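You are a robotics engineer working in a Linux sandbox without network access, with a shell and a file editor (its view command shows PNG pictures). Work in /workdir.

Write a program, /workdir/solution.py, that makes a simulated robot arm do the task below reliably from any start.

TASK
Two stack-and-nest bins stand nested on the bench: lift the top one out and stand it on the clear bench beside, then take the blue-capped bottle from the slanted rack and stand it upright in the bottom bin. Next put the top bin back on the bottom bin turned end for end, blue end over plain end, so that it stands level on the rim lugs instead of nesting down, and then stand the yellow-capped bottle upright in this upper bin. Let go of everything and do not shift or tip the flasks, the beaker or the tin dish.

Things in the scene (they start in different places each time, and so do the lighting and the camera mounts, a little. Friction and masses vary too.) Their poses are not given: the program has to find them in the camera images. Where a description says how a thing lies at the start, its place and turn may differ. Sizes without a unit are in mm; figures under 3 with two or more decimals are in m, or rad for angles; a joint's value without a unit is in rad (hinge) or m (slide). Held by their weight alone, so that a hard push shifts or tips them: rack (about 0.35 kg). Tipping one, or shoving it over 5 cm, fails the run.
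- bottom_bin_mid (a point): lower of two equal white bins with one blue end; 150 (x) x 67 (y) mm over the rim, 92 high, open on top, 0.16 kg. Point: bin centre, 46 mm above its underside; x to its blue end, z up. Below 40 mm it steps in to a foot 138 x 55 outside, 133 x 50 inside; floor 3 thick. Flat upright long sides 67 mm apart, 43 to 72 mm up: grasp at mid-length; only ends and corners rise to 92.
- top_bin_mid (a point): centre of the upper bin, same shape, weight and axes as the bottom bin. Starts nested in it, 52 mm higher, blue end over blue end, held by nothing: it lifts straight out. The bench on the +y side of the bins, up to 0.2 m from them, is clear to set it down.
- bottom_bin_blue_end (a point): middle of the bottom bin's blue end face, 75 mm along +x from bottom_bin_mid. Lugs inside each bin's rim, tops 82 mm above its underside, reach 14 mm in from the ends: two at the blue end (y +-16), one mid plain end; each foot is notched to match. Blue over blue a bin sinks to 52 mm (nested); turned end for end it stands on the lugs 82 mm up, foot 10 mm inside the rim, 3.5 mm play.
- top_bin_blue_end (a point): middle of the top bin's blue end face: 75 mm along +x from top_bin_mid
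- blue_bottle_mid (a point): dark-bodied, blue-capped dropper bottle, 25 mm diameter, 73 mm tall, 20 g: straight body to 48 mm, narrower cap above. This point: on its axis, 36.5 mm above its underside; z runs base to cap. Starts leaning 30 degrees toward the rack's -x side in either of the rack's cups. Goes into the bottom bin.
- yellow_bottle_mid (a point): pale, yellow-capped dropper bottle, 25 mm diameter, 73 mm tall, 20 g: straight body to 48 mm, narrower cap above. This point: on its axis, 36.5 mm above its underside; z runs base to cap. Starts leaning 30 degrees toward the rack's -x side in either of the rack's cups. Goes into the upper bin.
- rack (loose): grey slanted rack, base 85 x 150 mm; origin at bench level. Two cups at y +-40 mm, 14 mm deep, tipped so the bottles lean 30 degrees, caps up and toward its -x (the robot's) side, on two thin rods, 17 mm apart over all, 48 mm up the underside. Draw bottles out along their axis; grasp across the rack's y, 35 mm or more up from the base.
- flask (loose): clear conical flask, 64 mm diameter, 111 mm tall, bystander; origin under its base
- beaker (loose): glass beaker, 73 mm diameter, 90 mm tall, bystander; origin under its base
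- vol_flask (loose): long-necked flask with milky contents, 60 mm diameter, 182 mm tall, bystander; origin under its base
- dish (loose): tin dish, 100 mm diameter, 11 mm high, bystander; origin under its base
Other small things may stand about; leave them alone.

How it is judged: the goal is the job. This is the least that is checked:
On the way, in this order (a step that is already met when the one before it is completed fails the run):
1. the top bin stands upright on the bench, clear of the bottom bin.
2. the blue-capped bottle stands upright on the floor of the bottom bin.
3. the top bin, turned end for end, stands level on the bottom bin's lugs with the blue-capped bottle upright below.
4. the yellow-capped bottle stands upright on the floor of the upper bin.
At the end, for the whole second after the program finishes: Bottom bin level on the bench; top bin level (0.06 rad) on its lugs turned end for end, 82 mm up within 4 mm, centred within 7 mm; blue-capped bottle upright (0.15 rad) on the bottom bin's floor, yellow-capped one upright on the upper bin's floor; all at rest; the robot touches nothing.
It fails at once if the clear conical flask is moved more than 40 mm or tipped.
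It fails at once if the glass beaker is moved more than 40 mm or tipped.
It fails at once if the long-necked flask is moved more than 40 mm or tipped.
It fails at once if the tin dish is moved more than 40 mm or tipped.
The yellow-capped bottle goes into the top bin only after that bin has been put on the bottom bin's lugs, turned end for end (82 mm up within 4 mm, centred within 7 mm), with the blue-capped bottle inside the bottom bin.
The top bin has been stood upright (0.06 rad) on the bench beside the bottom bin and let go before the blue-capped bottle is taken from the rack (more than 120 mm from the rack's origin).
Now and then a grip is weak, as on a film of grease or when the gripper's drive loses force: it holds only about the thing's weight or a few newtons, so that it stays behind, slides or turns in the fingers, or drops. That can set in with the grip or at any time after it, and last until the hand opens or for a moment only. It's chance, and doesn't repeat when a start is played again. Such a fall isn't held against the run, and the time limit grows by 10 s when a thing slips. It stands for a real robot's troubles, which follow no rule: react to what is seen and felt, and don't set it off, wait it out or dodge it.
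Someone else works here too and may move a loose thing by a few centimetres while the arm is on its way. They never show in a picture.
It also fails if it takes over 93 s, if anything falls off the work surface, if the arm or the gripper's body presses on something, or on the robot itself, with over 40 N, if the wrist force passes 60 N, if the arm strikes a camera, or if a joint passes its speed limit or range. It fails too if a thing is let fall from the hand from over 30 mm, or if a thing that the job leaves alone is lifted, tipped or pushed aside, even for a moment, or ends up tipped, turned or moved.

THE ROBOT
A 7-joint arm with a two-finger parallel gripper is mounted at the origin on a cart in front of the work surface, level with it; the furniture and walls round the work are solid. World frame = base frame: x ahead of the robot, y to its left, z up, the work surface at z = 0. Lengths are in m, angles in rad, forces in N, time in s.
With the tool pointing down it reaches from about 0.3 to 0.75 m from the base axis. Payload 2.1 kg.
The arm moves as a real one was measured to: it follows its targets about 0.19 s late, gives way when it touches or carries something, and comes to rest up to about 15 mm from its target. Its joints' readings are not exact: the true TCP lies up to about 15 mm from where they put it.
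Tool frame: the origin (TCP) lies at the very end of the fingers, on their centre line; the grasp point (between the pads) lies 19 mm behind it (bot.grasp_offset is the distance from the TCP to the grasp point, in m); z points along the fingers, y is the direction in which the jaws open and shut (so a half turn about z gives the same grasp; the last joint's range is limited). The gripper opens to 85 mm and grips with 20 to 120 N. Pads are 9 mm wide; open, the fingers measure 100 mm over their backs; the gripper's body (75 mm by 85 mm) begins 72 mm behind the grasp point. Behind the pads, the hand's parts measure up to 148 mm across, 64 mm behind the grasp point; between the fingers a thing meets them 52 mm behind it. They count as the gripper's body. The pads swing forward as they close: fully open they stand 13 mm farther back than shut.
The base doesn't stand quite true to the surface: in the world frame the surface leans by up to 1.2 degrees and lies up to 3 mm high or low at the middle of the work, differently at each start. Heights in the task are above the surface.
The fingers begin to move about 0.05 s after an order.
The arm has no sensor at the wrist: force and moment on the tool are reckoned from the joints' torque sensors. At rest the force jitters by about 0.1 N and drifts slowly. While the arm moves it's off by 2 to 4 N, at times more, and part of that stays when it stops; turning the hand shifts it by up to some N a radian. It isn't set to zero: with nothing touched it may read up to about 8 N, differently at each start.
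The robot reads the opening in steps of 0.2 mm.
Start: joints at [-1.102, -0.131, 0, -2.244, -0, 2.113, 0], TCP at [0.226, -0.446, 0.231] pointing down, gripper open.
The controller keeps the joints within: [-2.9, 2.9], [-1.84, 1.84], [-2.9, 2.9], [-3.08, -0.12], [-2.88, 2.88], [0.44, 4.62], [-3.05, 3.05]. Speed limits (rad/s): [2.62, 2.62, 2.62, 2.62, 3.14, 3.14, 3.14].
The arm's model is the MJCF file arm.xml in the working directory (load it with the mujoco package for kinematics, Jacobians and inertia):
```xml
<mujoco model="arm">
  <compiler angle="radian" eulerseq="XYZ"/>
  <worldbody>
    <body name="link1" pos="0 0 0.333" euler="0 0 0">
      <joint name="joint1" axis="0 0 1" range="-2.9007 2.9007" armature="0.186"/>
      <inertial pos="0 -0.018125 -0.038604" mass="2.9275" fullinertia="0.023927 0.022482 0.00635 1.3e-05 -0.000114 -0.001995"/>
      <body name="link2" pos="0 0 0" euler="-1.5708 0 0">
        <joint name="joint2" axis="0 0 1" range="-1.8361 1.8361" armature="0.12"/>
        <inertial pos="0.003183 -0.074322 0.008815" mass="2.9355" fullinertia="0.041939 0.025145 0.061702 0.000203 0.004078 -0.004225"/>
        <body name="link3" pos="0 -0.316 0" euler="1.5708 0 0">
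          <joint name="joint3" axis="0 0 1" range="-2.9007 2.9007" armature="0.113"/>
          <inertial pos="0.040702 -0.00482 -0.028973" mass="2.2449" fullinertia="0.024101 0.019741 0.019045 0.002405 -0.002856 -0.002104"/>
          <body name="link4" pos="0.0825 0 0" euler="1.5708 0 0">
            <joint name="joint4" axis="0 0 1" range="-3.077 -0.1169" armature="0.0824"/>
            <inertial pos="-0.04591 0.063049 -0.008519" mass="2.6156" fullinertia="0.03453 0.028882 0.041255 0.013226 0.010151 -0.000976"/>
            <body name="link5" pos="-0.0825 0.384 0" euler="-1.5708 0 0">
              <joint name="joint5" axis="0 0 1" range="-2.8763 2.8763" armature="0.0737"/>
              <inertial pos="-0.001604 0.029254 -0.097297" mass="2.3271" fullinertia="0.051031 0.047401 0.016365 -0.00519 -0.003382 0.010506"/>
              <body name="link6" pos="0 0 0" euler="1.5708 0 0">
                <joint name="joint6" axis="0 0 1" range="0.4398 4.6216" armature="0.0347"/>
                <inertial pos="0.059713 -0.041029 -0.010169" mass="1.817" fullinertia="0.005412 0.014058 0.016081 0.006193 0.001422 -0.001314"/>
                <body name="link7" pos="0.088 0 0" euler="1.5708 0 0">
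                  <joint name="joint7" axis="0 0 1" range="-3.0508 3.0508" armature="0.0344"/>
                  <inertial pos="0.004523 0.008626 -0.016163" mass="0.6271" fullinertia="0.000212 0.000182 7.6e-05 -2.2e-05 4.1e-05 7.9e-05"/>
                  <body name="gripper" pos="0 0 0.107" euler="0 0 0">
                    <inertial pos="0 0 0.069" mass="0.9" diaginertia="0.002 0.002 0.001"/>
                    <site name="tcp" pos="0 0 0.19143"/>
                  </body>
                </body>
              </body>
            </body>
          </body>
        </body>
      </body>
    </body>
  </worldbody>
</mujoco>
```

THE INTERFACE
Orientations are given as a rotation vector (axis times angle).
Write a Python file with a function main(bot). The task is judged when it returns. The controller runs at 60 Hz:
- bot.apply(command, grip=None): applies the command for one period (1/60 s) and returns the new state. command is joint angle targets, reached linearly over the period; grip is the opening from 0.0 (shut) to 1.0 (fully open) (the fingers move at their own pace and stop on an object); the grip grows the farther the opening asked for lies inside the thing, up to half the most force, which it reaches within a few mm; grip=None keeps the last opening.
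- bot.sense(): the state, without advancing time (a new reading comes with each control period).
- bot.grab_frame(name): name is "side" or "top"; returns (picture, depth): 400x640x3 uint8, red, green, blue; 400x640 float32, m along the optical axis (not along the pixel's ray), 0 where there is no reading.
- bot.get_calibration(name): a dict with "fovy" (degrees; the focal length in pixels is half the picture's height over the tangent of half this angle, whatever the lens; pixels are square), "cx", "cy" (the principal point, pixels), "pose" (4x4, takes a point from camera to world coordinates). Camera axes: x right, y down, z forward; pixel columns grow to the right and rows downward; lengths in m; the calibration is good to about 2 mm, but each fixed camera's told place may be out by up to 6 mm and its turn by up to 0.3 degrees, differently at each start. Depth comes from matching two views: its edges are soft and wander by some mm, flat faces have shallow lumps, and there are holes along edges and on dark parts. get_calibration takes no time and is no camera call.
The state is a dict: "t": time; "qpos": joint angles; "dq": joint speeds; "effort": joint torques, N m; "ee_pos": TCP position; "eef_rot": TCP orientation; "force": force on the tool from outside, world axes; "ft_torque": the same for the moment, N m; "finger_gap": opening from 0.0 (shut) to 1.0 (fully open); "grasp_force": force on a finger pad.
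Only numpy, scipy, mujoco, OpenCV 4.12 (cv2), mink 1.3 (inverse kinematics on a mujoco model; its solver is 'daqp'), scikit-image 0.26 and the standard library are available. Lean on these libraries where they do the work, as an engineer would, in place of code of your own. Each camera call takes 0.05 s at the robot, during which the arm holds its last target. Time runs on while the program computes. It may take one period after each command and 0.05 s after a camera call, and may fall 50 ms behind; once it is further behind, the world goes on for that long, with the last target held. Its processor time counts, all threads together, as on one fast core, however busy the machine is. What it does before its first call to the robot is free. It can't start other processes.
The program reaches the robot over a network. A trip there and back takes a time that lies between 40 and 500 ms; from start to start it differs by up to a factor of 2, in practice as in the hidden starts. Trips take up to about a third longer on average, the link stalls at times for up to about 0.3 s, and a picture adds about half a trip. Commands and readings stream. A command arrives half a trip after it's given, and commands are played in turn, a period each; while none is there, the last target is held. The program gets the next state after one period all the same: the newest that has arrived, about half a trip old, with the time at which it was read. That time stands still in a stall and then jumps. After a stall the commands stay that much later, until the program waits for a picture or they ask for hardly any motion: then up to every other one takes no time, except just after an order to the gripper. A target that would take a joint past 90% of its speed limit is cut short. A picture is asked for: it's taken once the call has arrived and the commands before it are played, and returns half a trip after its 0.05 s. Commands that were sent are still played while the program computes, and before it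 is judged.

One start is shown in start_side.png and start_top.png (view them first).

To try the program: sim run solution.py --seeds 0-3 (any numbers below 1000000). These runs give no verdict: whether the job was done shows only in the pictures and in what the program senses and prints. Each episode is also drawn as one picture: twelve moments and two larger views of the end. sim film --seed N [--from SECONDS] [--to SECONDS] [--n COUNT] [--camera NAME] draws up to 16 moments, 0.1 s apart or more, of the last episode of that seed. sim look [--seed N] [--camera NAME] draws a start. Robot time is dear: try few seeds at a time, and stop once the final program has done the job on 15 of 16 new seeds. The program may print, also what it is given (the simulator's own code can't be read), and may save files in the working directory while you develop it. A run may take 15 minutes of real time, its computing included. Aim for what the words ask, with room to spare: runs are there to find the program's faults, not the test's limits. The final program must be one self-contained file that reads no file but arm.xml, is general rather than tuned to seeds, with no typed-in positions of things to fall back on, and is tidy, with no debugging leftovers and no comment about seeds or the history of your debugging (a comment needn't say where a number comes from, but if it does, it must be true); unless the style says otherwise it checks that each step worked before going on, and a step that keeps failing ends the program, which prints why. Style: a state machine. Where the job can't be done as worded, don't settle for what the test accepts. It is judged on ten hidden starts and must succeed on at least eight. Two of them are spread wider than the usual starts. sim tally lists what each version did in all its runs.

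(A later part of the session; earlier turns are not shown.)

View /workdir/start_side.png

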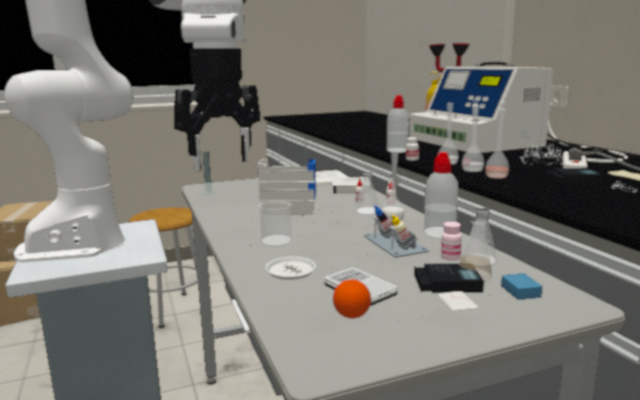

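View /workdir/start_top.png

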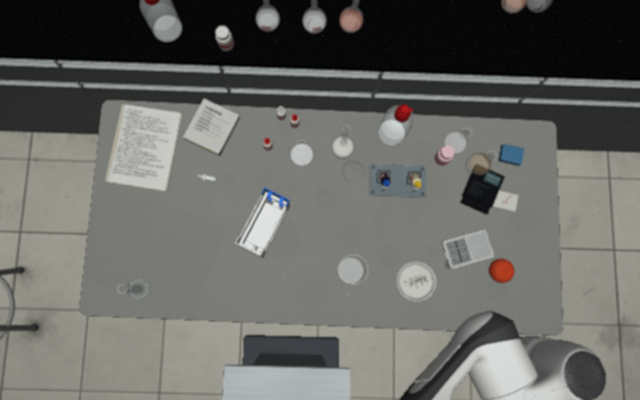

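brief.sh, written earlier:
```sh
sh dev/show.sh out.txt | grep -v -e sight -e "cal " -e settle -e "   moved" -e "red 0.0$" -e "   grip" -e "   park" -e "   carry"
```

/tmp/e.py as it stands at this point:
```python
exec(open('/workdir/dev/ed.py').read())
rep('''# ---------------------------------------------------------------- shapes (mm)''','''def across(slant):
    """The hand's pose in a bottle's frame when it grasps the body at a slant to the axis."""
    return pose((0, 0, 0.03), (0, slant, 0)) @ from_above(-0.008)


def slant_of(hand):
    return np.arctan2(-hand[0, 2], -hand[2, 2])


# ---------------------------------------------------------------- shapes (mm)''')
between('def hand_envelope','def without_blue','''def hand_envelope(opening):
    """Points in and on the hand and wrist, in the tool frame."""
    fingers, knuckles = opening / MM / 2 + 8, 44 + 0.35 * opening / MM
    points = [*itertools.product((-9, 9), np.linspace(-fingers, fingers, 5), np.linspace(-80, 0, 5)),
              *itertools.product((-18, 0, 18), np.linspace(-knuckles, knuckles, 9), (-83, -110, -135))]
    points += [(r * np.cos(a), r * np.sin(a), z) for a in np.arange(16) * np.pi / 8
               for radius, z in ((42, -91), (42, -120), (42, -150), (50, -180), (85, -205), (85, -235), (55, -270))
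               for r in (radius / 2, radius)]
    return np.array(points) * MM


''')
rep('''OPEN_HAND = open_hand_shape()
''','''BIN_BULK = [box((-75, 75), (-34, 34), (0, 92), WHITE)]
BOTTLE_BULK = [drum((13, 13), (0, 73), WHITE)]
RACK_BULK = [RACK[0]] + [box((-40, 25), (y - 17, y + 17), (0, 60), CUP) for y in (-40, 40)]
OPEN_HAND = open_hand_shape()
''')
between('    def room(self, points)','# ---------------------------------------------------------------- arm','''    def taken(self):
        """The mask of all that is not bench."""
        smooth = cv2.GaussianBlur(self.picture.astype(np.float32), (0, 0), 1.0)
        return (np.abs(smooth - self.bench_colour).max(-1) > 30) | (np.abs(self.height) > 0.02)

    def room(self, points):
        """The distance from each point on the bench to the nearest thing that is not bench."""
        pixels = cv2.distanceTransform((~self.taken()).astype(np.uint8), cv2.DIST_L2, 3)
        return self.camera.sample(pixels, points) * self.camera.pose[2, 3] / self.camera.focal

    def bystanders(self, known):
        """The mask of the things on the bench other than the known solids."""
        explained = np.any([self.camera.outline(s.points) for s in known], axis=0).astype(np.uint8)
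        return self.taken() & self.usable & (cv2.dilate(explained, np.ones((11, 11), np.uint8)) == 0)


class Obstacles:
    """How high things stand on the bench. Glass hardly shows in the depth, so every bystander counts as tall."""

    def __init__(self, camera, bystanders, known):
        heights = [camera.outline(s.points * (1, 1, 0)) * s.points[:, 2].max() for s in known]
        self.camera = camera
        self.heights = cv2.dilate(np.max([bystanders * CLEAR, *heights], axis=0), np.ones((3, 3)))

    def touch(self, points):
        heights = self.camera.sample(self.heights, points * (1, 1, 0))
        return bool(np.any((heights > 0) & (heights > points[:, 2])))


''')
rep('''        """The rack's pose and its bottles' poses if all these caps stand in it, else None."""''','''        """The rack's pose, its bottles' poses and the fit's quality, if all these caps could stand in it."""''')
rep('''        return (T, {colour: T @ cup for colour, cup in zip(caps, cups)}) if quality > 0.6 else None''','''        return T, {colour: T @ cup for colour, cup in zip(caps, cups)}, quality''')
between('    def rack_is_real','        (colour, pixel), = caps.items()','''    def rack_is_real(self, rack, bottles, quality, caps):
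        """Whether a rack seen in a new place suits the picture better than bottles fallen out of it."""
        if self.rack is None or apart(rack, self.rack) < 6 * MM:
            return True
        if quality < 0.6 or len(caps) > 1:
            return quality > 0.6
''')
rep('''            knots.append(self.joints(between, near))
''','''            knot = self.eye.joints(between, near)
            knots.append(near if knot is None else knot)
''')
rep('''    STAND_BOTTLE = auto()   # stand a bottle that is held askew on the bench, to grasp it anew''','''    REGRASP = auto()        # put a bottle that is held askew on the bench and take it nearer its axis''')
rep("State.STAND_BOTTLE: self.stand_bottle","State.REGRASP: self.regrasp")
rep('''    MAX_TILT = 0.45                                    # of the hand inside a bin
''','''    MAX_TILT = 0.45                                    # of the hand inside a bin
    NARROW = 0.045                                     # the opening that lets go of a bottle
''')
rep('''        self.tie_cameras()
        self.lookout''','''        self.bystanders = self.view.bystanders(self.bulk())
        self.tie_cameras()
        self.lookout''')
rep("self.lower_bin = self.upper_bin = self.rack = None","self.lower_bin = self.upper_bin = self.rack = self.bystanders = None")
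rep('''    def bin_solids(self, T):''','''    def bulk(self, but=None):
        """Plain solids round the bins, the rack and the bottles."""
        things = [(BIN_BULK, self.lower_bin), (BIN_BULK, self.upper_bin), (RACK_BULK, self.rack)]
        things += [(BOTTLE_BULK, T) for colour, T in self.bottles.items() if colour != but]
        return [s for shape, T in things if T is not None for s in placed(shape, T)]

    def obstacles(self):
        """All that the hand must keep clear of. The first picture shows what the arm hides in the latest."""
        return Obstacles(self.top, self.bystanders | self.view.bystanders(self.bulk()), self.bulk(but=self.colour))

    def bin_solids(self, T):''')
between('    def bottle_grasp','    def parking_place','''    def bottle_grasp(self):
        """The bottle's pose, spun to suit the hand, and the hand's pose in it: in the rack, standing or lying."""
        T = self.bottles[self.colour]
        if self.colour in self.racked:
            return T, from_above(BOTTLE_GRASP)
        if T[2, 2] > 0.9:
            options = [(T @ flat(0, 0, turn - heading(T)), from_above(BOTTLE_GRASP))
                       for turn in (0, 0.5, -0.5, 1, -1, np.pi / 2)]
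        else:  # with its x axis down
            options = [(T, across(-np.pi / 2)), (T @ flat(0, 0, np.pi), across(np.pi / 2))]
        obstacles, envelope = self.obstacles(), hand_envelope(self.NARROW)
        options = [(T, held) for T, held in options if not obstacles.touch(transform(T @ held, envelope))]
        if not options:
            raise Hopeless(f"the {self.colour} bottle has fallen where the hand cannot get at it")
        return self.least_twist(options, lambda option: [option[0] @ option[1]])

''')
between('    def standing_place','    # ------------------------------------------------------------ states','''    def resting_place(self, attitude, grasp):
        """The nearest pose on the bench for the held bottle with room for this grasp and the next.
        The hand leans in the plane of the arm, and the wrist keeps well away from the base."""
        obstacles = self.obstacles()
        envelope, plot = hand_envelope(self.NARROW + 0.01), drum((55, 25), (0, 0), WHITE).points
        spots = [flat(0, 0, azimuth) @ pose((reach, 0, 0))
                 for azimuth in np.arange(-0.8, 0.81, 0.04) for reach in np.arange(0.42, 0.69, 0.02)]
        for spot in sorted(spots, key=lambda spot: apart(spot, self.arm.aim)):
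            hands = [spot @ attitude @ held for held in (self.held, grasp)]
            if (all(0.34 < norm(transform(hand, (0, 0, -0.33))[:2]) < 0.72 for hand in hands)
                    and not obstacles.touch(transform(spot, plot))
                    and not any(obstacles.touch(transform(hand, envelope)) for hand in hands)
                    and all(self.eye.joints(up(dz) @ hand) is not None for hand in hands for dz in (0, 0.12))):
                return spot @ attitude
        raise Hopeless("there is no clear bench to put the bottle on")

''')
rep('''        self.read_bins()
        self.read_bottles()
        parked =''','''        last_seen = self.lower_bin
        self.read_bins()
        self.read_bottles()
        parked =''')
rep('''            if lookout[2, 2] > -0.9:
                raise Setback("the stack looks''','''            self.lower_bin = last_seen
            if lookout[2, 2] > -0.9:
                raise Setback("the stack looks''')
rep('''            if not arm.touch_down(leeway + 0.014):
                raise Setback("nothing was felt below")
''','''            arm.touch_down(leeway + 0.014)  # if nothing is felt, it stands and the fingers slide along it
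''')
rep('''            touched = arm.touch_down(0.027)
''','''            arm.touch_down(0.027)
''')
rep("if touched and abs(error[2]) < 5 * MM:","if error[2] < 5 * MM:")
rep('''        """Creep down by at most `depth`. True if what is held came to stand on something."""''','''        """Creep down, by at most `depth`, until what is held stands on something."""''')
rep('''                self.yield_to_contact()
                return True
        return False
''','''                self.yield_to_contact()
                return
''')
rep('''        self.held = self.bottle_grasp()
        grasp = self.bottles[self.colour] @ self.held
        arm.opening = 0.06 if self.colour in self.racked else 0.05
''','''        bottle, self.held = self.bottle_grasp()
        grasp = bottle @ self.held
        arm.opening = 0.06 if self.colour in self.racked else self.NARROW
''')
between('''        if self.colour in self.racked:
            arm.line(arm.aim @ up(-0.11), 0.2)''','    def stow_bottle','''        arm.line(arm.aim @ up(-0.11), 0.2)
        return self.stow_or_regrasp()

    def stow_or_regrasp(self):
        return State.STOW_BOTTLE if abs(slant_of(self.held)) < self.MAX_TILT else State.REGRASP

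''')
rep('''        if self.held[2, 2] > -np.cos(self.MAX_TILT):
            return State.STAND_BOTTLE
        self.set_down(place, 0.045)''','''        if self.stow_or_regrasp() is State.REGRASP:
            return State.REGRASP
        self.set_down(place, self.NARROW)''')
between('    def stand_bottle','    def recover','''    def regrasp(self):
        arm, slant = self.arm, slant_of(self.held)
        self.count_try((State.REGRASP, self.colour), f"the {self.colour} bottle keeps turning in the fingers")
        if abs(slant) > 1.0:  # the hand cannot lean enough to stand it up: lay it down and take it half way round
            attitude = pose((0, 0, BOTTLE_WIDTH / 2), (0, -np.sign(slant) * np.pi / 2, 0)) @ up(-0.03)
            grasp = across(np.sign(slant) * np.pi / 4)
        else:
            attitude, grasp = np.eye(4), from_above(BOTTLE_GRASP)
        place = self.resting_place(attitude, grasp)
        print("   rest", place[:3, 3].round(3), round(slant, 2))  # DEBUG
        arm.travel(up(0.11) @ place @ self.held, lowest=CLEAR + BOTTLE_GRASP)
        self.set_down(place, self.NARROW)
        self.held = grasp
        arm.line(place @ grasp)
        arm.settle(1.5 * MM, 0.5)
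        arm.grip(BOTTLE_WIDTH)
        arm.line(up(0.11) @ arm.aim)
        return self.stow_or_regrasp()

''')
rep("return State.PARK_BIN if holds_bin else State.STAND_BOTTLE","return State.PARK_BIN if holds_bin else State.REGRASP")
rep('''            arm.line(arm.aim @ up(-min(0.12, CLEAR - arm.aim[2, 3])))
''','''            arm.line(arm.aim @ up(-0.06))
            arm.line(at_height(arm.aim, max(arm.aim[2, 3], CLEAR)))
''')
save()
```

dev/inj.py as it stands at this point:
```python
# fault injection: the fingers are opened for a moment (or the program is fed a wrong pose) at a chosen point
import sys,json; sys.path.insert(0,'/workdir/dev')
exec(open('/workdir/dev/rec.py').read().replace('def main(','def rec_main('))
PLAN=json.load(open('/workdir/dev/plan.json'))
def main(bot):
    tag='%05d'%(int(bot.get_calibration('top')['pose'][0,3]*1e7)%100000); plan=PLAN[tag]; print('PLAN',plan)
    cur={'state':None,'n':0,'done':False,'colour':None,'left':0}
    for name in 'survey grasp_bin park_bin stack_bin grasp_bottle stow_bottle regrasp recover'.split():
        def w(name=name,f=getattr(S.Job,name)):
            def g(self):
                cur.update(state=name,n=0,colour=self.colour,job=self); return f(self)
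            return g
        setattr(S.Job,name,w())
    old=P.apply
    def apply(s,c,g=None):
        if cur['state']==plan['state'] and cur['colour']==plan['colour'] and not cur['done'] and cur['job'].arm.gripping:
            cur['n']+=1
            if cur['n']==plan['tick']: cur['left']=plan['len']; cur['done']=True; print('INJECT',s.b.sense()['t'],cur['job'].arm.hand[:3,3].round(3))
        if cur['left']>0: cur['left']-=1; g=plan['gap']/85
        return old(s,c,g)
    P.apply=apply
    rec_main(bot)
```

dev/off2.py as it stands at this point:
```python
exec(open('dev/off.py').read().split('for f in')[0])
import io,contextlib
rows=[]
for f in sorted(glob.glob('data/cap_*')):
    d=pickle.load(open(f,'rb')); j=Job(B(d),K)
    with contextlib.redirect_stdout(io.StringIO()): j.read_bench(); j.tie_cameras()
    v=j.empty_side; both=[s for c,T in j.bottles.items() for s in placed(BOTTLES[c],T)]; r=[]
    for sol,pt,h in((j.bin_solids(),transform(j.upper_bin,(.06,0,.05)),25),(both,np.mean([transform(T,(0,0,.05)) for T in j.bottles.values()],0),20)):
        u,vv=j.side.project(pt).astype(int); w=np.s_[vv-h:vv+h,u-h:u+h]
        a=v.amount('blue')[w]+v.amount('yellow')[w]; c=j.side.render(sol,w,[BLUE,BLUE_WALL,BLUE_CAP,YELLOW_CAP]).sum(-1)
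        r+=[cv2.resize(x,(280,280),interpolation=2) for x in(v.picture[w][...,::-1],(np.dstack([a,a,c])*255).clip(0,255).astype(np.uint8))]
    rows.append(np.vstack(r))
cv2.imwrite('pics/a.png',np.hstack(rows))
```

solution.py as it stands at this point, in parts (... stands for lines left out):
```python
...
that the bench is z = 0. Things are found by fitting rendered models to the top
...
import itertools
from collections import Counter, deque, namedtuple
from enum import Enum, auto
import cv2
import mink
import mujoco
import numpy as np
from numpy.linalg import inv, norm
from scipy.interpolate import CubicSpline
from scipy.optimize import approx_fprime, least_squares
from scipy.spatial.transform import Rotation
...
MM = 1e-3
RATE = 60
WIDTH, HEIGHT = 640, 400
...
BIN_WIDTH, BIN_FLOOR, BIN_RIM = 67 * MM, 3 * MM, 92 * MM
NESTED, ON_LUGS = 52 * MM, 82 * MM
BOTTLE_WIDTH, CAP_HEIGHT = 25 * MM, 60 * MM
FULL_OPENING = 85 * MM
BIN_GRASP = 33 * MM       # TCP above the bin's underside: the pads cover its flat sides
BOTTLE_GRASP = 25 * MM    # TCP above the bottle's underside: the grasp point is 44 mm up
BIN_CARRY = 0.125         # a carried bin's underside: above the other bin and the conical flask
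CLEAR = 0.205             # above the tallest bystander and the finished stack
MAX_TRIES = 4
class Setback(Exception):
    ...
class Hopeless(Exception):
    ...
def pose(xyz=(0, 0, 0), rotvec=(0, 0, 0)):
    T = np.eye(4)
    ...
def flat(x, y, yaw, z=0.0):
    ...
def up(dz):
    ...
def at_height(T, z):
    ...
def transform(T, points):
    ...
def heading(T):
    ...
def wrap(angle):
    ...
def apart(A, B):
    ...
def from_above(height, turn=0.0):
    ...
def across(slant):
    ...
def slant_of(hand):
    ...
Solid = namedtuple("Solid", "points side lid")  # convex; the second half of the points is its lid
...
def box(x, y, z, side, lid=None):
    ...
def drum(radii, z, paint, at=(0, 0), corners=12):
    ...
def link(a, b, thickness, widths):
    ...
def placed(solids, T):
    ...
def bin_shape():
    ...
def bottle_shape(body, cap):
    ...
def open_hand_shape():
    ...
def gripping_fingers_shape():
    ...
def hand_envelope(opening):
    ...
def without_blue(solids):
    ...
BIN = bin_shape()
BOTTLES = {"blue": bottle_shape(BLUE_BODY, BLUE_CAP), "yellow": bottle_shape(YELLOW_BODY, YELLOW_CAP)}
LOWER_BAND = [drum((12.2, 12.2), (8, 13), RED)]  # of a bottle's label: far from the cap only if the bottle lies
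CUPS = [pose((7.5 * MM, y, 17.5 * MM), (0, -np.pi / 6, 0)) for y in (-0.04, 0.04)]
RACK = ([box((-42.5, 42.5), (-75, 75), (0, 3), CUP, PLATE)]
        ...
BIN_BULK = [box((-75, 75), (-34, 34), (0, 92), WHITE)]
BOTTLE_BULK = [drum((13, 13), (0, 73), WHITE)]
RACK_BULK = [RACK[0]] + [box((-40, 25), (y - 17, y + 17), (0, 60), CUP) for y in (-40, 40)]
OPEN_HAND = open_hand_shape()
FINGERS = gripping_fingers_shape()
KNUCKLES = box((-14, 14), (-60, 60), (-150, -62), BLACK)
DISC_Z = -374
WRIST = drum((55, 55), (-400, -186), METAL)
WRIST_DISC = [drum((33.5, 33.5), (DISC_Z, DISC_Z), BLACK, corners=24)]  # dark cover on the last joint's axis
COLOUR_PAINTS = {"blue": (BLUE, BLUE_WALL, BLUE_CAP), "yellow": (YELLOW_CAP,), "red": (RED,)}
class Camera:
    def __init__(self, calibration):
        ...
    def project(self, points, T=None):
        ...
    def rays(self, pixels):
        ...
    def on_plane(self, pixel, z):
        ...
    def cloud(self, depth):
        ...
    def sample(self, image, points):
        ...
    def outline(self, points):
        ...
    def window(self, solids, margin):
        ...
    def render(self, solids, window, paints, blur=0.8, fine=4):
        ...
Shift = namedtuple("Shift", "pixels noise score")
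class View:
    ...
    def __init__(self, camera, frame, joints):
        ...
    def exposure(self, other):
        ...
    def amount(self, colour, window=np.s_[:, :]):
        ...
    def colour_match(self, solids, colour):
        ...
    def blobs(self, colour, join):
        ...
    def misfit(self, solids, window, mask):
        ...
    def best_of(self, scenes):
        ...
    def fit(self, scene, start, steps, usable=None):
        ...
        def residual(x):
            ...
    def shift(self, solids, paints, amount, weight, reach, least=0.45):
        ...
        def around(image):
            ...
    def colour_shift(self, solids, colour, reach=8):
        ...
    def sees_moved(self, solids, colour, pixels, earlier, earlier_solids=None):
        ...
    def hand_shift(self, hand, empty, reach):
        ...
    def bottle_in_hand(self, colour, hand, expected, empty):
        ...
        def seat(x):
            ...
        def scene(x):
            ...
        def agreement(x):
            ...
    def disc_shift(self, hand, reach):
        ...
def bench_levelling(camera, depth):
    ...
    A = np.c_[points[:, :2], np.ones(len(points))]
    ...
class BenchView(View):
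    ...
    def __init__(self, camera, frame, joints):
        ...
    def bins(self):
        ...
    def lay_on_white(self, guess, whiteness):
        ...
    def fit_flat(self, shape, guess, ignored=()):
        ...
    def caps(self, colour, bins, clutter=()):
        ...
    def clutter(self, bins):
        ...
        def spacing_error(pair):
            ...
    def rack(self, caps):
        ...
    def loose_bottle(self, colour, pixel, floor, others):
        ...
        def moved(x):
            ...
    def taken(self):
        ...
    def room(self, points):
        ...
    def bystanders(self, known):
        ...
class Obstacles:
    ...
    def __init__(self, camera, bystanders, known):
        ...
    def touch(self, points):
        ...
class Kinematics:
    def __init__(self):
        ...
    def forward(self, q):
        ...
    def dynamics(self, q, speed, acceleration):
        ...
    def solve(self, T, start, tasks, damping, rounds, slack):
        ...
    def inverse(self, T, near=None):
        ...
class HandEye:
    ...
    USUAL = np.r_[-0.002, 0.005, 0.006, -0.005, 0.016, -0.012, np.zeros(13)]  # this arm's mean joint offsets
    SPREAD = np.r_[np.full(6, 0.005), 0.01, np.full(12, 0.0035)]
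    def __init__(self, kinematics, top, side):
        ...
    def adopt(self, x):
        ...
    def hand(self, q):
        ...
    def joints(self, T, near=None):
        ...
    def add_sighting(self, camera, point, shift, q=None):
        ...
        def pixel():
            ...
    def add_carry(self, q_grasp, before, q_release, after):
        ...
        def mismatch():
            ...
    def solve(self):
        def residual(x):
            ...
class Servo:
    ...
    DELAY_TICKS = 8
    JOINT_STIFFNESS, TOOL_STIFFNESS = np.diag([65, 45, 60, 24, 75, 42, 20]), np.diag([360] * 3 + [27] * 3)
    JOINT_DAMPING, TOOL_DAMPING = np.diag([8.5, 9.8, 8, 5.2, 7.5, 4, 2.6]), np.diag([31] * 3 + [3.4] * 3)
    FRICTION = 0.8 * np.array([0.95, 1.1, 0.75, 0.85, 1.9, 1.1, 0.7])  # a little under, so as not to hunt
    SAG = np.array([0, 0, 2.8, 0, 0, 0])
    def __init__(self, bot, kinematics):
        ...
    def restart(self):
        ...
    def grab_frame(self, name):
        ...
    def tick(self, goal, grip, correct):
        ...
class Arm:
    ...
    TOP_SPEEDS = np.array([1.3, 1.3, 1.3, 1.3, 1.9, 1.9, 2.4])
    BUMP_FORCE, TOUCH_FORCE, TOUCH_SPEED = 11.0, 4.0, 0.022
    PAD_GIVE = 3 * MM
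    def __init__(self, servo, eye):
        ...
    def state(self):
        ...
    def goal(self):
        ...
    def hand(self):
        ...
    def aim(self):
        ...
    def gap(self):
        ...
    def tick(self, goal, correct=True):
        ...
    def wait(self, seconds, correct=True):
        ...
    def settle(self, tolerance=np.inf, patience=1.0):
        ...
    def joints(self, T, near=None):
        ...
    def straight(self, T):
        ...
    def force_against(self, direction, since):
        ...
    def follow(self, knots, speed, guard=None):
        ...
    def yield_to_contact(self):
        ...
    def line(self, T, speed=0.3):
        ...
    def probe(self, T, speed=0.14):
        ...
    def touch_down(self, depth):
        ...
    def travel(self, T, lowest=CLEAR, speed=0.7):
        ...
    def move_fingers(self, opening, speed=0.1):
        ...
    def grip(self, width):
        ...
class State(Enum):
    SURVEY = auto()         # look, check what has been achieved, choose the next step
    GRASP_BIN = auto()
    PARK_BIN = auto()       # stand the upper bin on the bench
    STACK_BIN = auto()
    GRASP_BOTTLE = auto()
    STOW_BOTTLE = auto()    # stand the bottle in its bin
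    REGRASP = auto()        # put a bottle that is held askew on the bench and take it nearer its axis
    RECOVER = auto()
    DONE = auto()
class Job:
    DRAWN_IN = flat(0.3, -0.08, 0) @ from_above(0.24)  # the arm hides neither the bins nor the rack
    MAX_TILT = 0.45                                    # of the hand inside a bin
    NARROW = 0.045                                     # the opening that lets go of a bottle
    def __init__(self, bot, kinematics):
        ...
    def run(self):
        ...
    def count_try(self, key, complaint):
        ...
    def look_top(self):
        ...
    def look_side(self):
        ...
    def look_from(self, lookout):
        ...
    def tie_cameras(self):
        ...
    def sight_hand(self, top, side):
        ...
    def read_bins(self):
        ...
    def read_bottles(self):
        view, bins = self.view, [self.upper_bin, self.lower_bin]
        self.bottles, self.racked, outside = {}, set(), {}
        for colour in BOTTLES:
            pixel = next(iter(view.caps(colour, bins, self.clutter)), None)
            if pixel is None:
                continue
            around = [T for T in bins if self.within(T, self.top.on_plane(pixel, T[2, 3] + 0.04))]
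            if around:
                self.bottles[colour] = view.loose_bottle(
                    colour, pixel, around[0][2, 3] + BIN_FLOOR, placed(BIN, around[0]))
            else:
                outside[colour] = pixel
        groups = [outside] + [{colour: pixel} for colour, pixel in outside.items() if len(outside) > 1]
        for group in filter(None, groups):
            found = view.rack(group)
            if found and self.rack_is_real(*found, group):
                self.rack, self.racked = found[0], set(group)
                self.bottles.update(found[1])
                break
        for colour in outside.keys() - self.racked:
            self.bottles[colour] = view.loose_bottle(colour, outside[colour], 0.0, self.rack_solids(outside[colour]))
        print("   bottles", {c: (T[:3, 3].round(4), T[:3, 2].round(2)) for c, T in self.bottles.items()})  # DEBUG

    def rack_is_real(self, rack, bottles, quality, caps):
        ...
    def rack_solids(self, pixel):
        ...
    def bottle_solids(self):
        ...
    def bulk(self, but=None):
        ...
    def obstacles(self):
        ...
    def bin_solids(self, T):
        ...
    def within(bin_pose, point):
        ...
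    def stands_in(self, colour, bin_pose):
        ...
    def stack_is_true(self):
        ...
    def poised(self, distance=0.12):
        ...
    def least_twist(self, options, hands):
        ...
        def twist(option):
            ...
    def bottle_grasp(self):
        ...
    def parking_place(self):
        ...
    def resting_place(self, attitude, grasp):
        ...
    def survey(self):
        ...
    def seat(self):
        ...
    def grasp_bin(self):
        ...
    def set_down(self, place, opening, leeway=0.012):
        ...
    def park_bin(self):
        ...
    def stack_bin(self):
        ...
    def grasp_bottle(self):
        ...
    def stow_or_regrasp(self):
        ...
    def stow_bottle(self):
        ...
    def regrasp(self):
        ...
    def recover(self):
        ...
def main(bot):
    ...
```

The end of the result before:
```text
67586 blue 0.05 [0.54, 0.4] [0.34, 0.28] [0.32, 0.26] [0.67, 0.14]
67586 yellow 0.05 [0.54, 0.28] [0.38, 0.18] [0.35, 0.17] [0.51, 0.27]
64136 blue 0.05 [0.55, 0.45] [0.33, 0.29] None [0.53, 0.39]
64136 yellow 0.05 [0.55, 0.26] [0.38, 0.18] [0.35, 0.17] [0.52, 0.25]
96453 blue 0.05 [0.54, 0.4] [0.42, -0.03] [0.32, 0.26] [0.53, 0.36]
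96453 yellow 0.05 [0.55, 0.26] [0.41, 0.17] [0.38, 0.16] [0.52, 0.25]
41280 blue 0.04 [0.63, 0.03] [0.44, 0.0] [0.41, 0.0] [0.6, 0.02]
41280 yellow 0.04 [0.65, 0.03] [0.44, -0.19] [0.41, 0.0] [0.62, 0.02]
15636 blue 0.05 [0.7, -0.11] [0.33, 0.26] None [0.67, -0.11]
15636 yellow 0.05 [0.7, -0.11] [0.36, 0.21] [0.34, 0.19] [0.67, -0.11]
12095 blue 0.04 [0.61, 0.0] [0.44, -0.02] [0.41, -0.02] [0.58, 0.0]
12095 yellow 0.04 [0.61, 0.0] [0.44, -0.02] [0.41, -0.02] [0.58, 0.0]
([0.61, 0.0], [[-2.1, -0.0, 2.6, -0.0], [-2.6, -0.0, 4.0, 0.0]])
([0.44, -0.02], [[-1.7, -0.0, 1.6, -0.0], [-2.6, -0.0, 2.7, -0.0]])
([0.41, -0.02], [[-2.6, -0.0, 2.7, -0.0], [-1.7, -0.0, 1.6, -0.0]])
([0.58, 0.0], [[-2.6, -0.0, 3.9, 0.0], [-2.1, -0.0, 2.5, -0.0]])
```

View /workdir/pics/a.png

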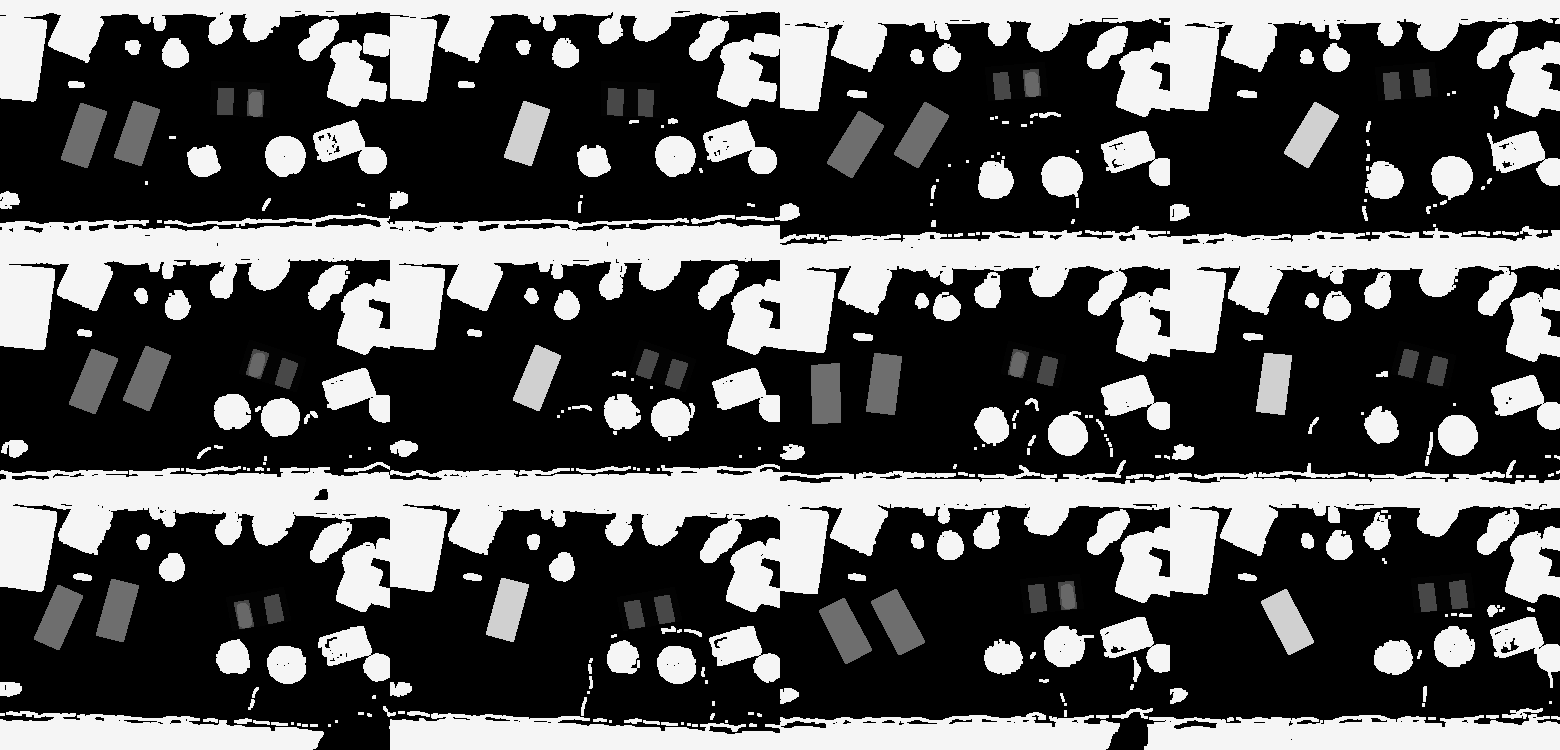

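```bash
cd /workdir && cat > /tmp/e.py <<'EOF'
exec(open('/workdir/dev/ed.py').read())
rep('''        return self.taken() & self.usable & (cv2.dilate(explained, np.ones((11, 11), np.uint8)) == 0)
''','''        rest = self.taken() & self.usable & (cv2.dilate(explained, np.ones((11, 11), np.uint8)) == 0)
        return cv2.morphologyEx(rest.astype(np.uint8), cv2.MORPH_OPEN, np.ones((4, 4), np.uint8)) > 0
'''.replace("(4, 4)","(3, 3)"))
rep("np.arange(-0.8, 0.81, 0.04) for reach in np.arange(0.42, 0.69, 0.02)","np.arange(-1, 1.01, 0.04) for reach in np.arange(0.36, 0.69, 0.02)")
save()
EOF
python /tmp/e.py; cat > dev/plan.json <<'EOF'
{"61586":{"state":"stow_bottle","colour":"blue","tick":55,"len":20,"gap":32},
 "35901":{"state":"stow_bottle","colour":"blue","tick":55,"len":20,"gap":32},
 "93548":{"state":"stow_bottle","colour":"yellow","tick":50,"len":20,"gap":32},
 "51499":{"state":"park_bin","colour":"blue","tick":110,"len":20,"gap":74}}
EOF
sim run dev/inj.py --seeds 7,8,9,11 > out.txt 2>&1; sh dev/brief.sh | awk '/^seed/{p=0;print} /INJECT/{p=1} /peaks/{print} p' | grep -v "rack \["
```

```text
seed 7: ran (27.6 s, 1.33 s of it while the program computed)
  peaks (forces smoothed over 0.04 s; joint_speed as a share of its limit): {'wrist_N': 7.22, 'joint_speed': 0.65}
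    INJECT 22.5167 [ 0.537 -0.113  0.201]
     23.1 s  setback: it slipped out of the fingers
     23.1 s  RECOVER
     23.9 s  SURVEY
       bin [0.4643 0.3587 0.    ] 2.777 0.92
       bin [0.5245 0.176  0.    ] -0.366 0.94
       red 0.98155504
       bottles {'yellow': (([ 0.6028, -0.2771,  0.0175]), ([-0.5 ,  0.01,  0.87])), 'blue': (([0.5504, 0.0549, 0.0125]), ([-0.65,  0.76,  0.  ]))}
     25.6 s  GRASP_BOTTLE
    Stopped: the blue bottle has fallen where the hand cannot get at it.
    TAG 61586 end 26.2333
seed 8: ran (27.53 s, 1.36 s of it while the program computed)
  peaks (forces smoothed over 0.04 s; joint_speed as a share of its limit): {'wrist_N': 6.81, 'joint_speed': 0.63}
    INJECT 22.15 [ 0.506 -0.123  0.185]
     22.8 s  setback: it slipped out of the fingers
     22.8 s  RECOVER
     23.6 s  SURVEY
       bin [0.5439 0.1089 0.    ] 0.095 0.96
       bin [0.4992 0.2303 0.    ] -3.043 0.92
       bin [ 0.3416 -0.1745  0.082 ] 0.632 0.22
       red 0.78982604
       bottles {'yellow': (([ 0.5526, -0.2504,  0.0175]), ([-0.5 ,  0.06,  0.87])), 'blue': (([ 0.4204, -0.2016,  0.0125]), ([-0.27,  0.96,  0.  ]))}
     25.5 s  GRASP_BOTTLE
    Stopped: the blue bottle has fallen where the hand cannot get at it.
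    TAG 35901 end 26.0583
seed 9: ran (54.41 s, 1.86 s of it while the program computed)
  peaks (forces smoothed over 0.04 s; joint_speed as a share of its limit): {'wrist_N': 6.78, 'joint_speed': 0.66}
    INJECT 49.5583 [ 0.487 -0.152  0.187]
     50.2 s  setback: it slipped out of the fingers
     50.2 s  RECOVER
     50.9 s  SURVEY
       bin [0.4864 0.1354 0.082 ] -2.669 0.92
       red 0.40535644
       bottles {'yellow': (([0.4475, 0.1058, 0.0125]), ([ 1.  , -0.01,  0.  ]))}
    Stopped: the yellow bottle lies in a bin, where the hand does not fit round it.
    TAG 93548 end 53.0
seed 11: ran (25.85 s, 0.82 s of it while the program computed)
  peaks (forces smoothed over 0.04 s; joint_speed as a share of its limit): {'wrist_N': 7.2, 'joint_speed': 0.65}
    INJECT 9.1667 [0.462 0.289 0.156]
     10.1 s  setback: it slipped out of the fingers
     10.1 s  RECOVER
     11.8 s  SURVEY
       bin [0.4591 0.1502 0.    ] -0.242 0.75
     14.3 s  setback: the two bins are not both seen upright
     14.3 s  RECOVER
     14.8 s  SURVEY
       bin [0.459  0.1502 0.    ] -0.242 0.75
     16.7 s  setback: the two bins are not both seen upright
     16.7 s  RECOVER
     17.2 s  SURVEY
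       bin [0.4591 0.1502 0.    ] -0.242 0.75
     19.5 s  setback: the two bins are not both seen upright
     19.5 s  RECOVER
     20.0 s  SURVEY
       bin [0.4591 0.1502 0.    ] -0.242 0.75
     22.0 s  setback: the two bins are not both seen upright
     22.0 s  RECOVER
     22.4 s  SURVEY
       bin [0.459  0.1502 0.    ] -0.242 0.75
     24.4 s  setback: the two bins are not both seen upright
    Stopped: SURVEY keeps failing: the two bins are not both seen upright.
    TAG 51499 end 24.4667
seed 7 drawn, picture: /workdir/pics/film_29_7.png
seed 8 drawn, picture: /workdir/pics/film_29_8.png
seed 9 drawn, picture: /workdir/pics/film_29_9.png
seed 11 drawn, picture: /workdir/pics/film_29_11.png
```

```bash
cd /workdir && python - <<'EOF'
exec(open('dev/rp.py').read())
o=[]
for tag in '61586 35901 93548 51499'.split():
  R=load(tag); T=[x for x in R['fr'] if x[0]=='top']; o.append(cv2.resize(T[-1][2][0][120:320,130:470,::-1],None,fx=2.4,fy=2.4,interpolation=2))
cv2.imwrite('pics/a.png',np.vstack([np.hstack(o[:2]),np.hstack(o[2:])]))
EOF
sim film --seed 11 --from 8.9 --to 10.6 --n 12 --camera side
```

View /workdir/pics/a.png

```text
picture: /workdir/pics/part_5_11.png
```

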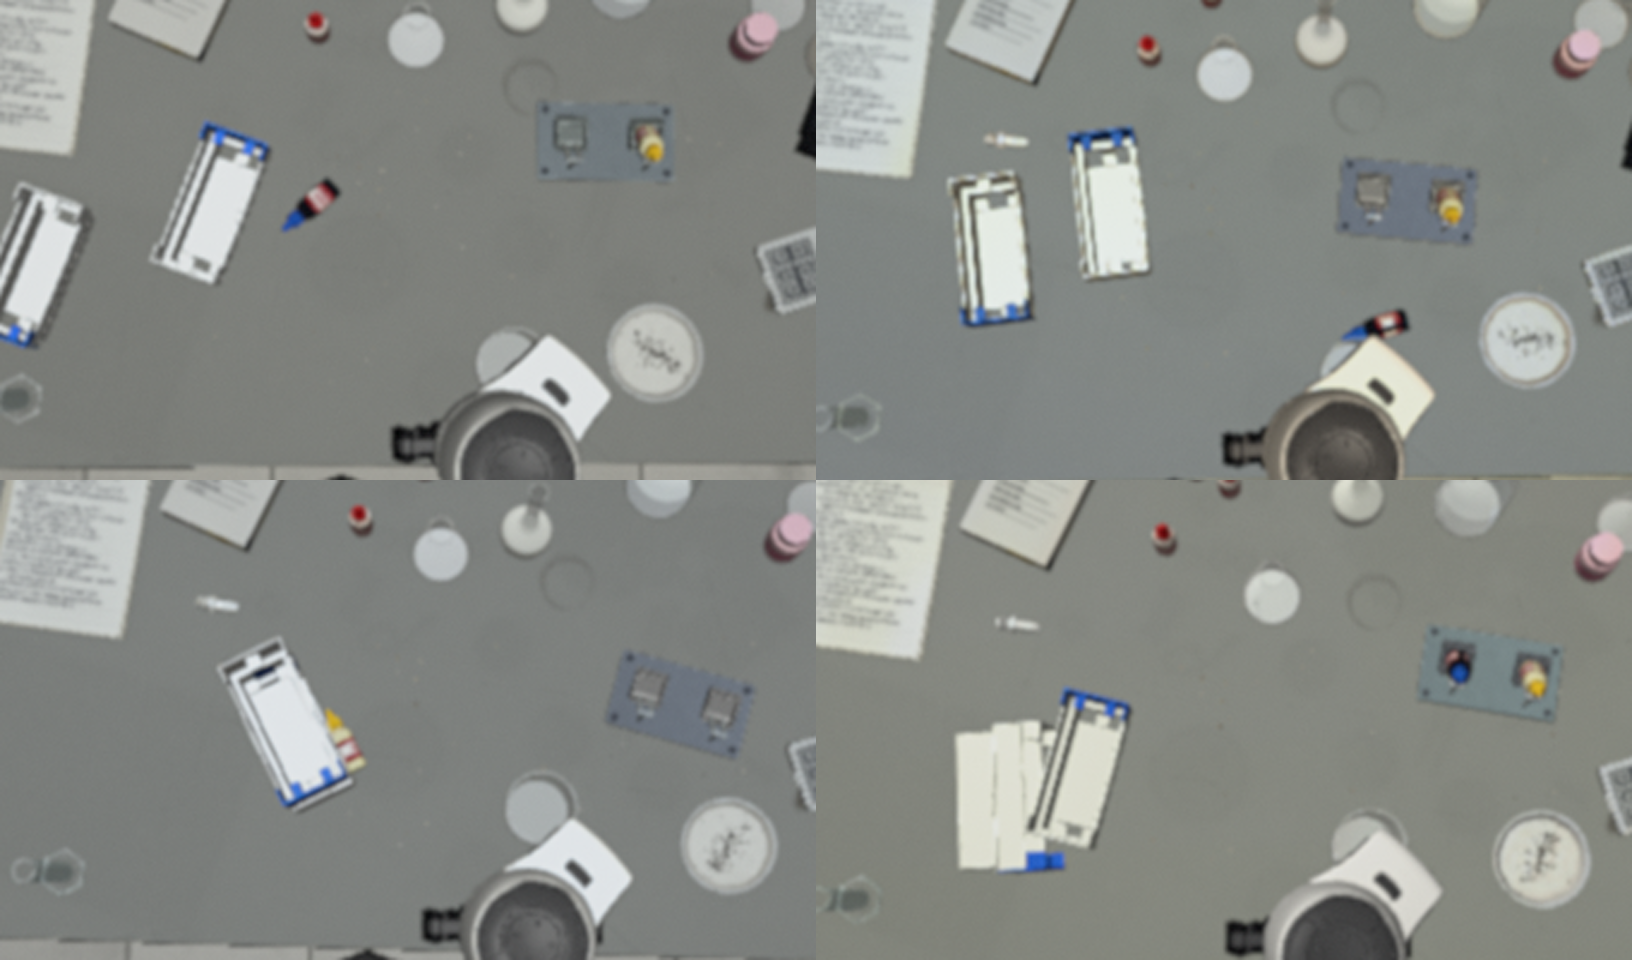

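```bash
cd /workdir && cat > /tmp/e.py <<'EOF'
exec(open('/workdir/dev/ed.py').read())
rep('''BIN_BULK = [box((-75, 75), (-34, 34), (0, 92), WHITE)]''','''BIN_BULK = [box(x, (-34, 34), (0, z), WHITE) for x, z in (((-75, -57), 92), ((-57, 57), 72), ((57, 75), 92))]''')
rep('''            around = [T for T in bins if self.within(T, self.top.on_plane(pixel, T[2, 3] + 0.04))]
''','''            around = [T for T in (bins if self.upper_bin[2, 3] == 0 else bins[:1])
                      if self.within(T, self.top.on_plane(pixel, T[2, 3] + 0.04))]
''')
save()
EOF
python /tmp/e.py; cat > dev/plan.json <<'EOF'
{"61586":{"state":"stow_bottle","colour":"blue","tick":55,"len":20,"gap":32},
 "93548":{"state":"grasp_bottle","colour":"yellow","tick":36,"len":30,"gap":32},
 "51499":{"state":"grasp_bottle","colour":"blue","tick":50,"len":30,"gap":32}}
EOF
sim run dev/inj.py --seeds 7,9,11 > out.txt 2>&1; sh dev/brief.sh | awk '/^seed/{p=0;print} /INJECT/{p=1} /peaks/{print} p' | grep -v -e "bin \["
```

```text
seed 7: ran (89.38 s, 2.39 s of it while the program computed)
  peaks (forces smoothed over 0.04 s; joint_speed as a share of its limit): {'wrist_N': 7.23, 'joint_speed': 0.67}
    INJECT 22.4167 [ 0.537 -0.113  0.201]
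     23.0 s  setback: it slipped out of the fingers
     23.0 s  RECOVER
     23.8 s  SURVEY
       rack [0.4837 0.1437] -0.28 0.29
       rack [ 0.5963 -0.2371] -0.024 0.71
       red 0.86644745
       bottles {'yellow': (([ 0.6028, -0.2772,  0.0175]), ([-0.5 ,  0.01,  0.87])), 'blue': (([0.5112, 0.0898, 0.0125]), ([-0.92,  0.4 ,  0.  ]))}
     25.5 s  GRASP_BOTTLE
     32.1 s  REGRASP
       rest [0.608 0.049 0.012] 1.57
       down [ 1.  -0.3 -0. ]
     40.0 s  REGRASP
       rest [0.478 0.038 0.   ] 0.79
       down [ 0.  -0.3 -0.6]
     51.4 s  STOW_BOTTLE
       inhand [-3.74  0.1   2.97] 0.56
       down [ 0.3  0.2 -1.8]
     57.7 s  SURVEY
       rack [ 0.5962 -0.2371] -0.024 0.71
       bottles {'blue': (([0.5208, 0.1676, 0.003 ]), ([0., 0., 1.])), 'yellow': (([ 0.6028, -0.2772,  0.0175]), ([-0.5 ,  0.01,  0.87]))}
     59.7 s  GRASP_BIN
     66.0 s  STACK_BIN
       seat [-0.8 -0.4  0.4]
     71.6 s  SURVEY
       rack [ 0.5962 -0.2371] -0.023 0.71
       bottles {'yellow': (([ 0.6028, -0.2772,  0.0175]), ([-0.5 ,  0.01,  0.87]))}
     73.8 s  GRASP_BOTTLE
     78.8 s  STOW_BOTTLE
       inhand [-0.45 -0.   -3.07] 0.82
       down [ 0.7 -0.1 -1.6]
     85.2 s  SURVEY
       bottles {'yellow': (([0.5258, 0.1768, 0.085 ]), ([0., 0., 1.]))}
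    Done: both bottles stand in the restacked bins.
    TAG 61586 end 87.8667
seed 9: ran (54.48 s, 1.88 s of it while the program computed)
  peaks (forces smoothed over 0.04 s; joint_speed as a share of its limit): {'wrist_N': 6.86, 'joint_speed': 0.66}
    INJECT 48.275 [ 0.518 -0.238  0.076]
     48.7 s  STOW_BOTTLE
     49.1 s  setback: it slipped out of the fingers
     49.1 s  RECOVER
     51.0 s  SURVEY
       rack [ 0.4132 -0.1498] 0.179 0.38
       red 0.51425624
       bottles {'yellow': (([ 0.4623, -0.196 ,  0.0125]), ([-0.99,  0.15,  0.  ]))}
     52.7 s  GRASP_BOTTLE
    Stopped: the yellow bottle has fallen where the hand cannot get at it.
    TAG 93548 end 53.0667
seed 11: ran (27.52 s, 1.18 s of it while the program computed)
  peaks (forces smoothed over 0.04 s; joint_speed as a share of its limit): {'wrist_N': 7.11, 'joint_speed': 0.65}
    INJECT 20.7667 [ 0.54  -0.243  0.111]
     21.0 s  STOW_BOTTLE
     21.6 s  setback: it slipped out of the fingers
     21.6 s  RECOVER
     23.4 s  SURVEY
       rack [ 0.4438 -0.1985] -0.173 0.47
       rack [ 0.5741 -0.2845] -0.155 0.87
       red 0.60907656
       bottles {'yellow': (([ 0.5754, -0.3252,  0.0175]), ([-0.49,  0.08,  0.87])), 'blue': (([ 0.4883, -0.1619,  0.0125]), ([-1.  ,  0.03,  0.  ]))}
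     25.6 s  GRASP_BOTTLE
    Stopped: the blue bottle has fallen where the hand cannot get at it.
    TAG 51499 end 26.1833
seed 7 drawn, picture: /workdir/pics/film_32_7.png
seed 9 drawn, picture: /workdir/pics/film_32_9.png
seed 11 drawn, picture: /workdir/pics/film_32_11.png
```

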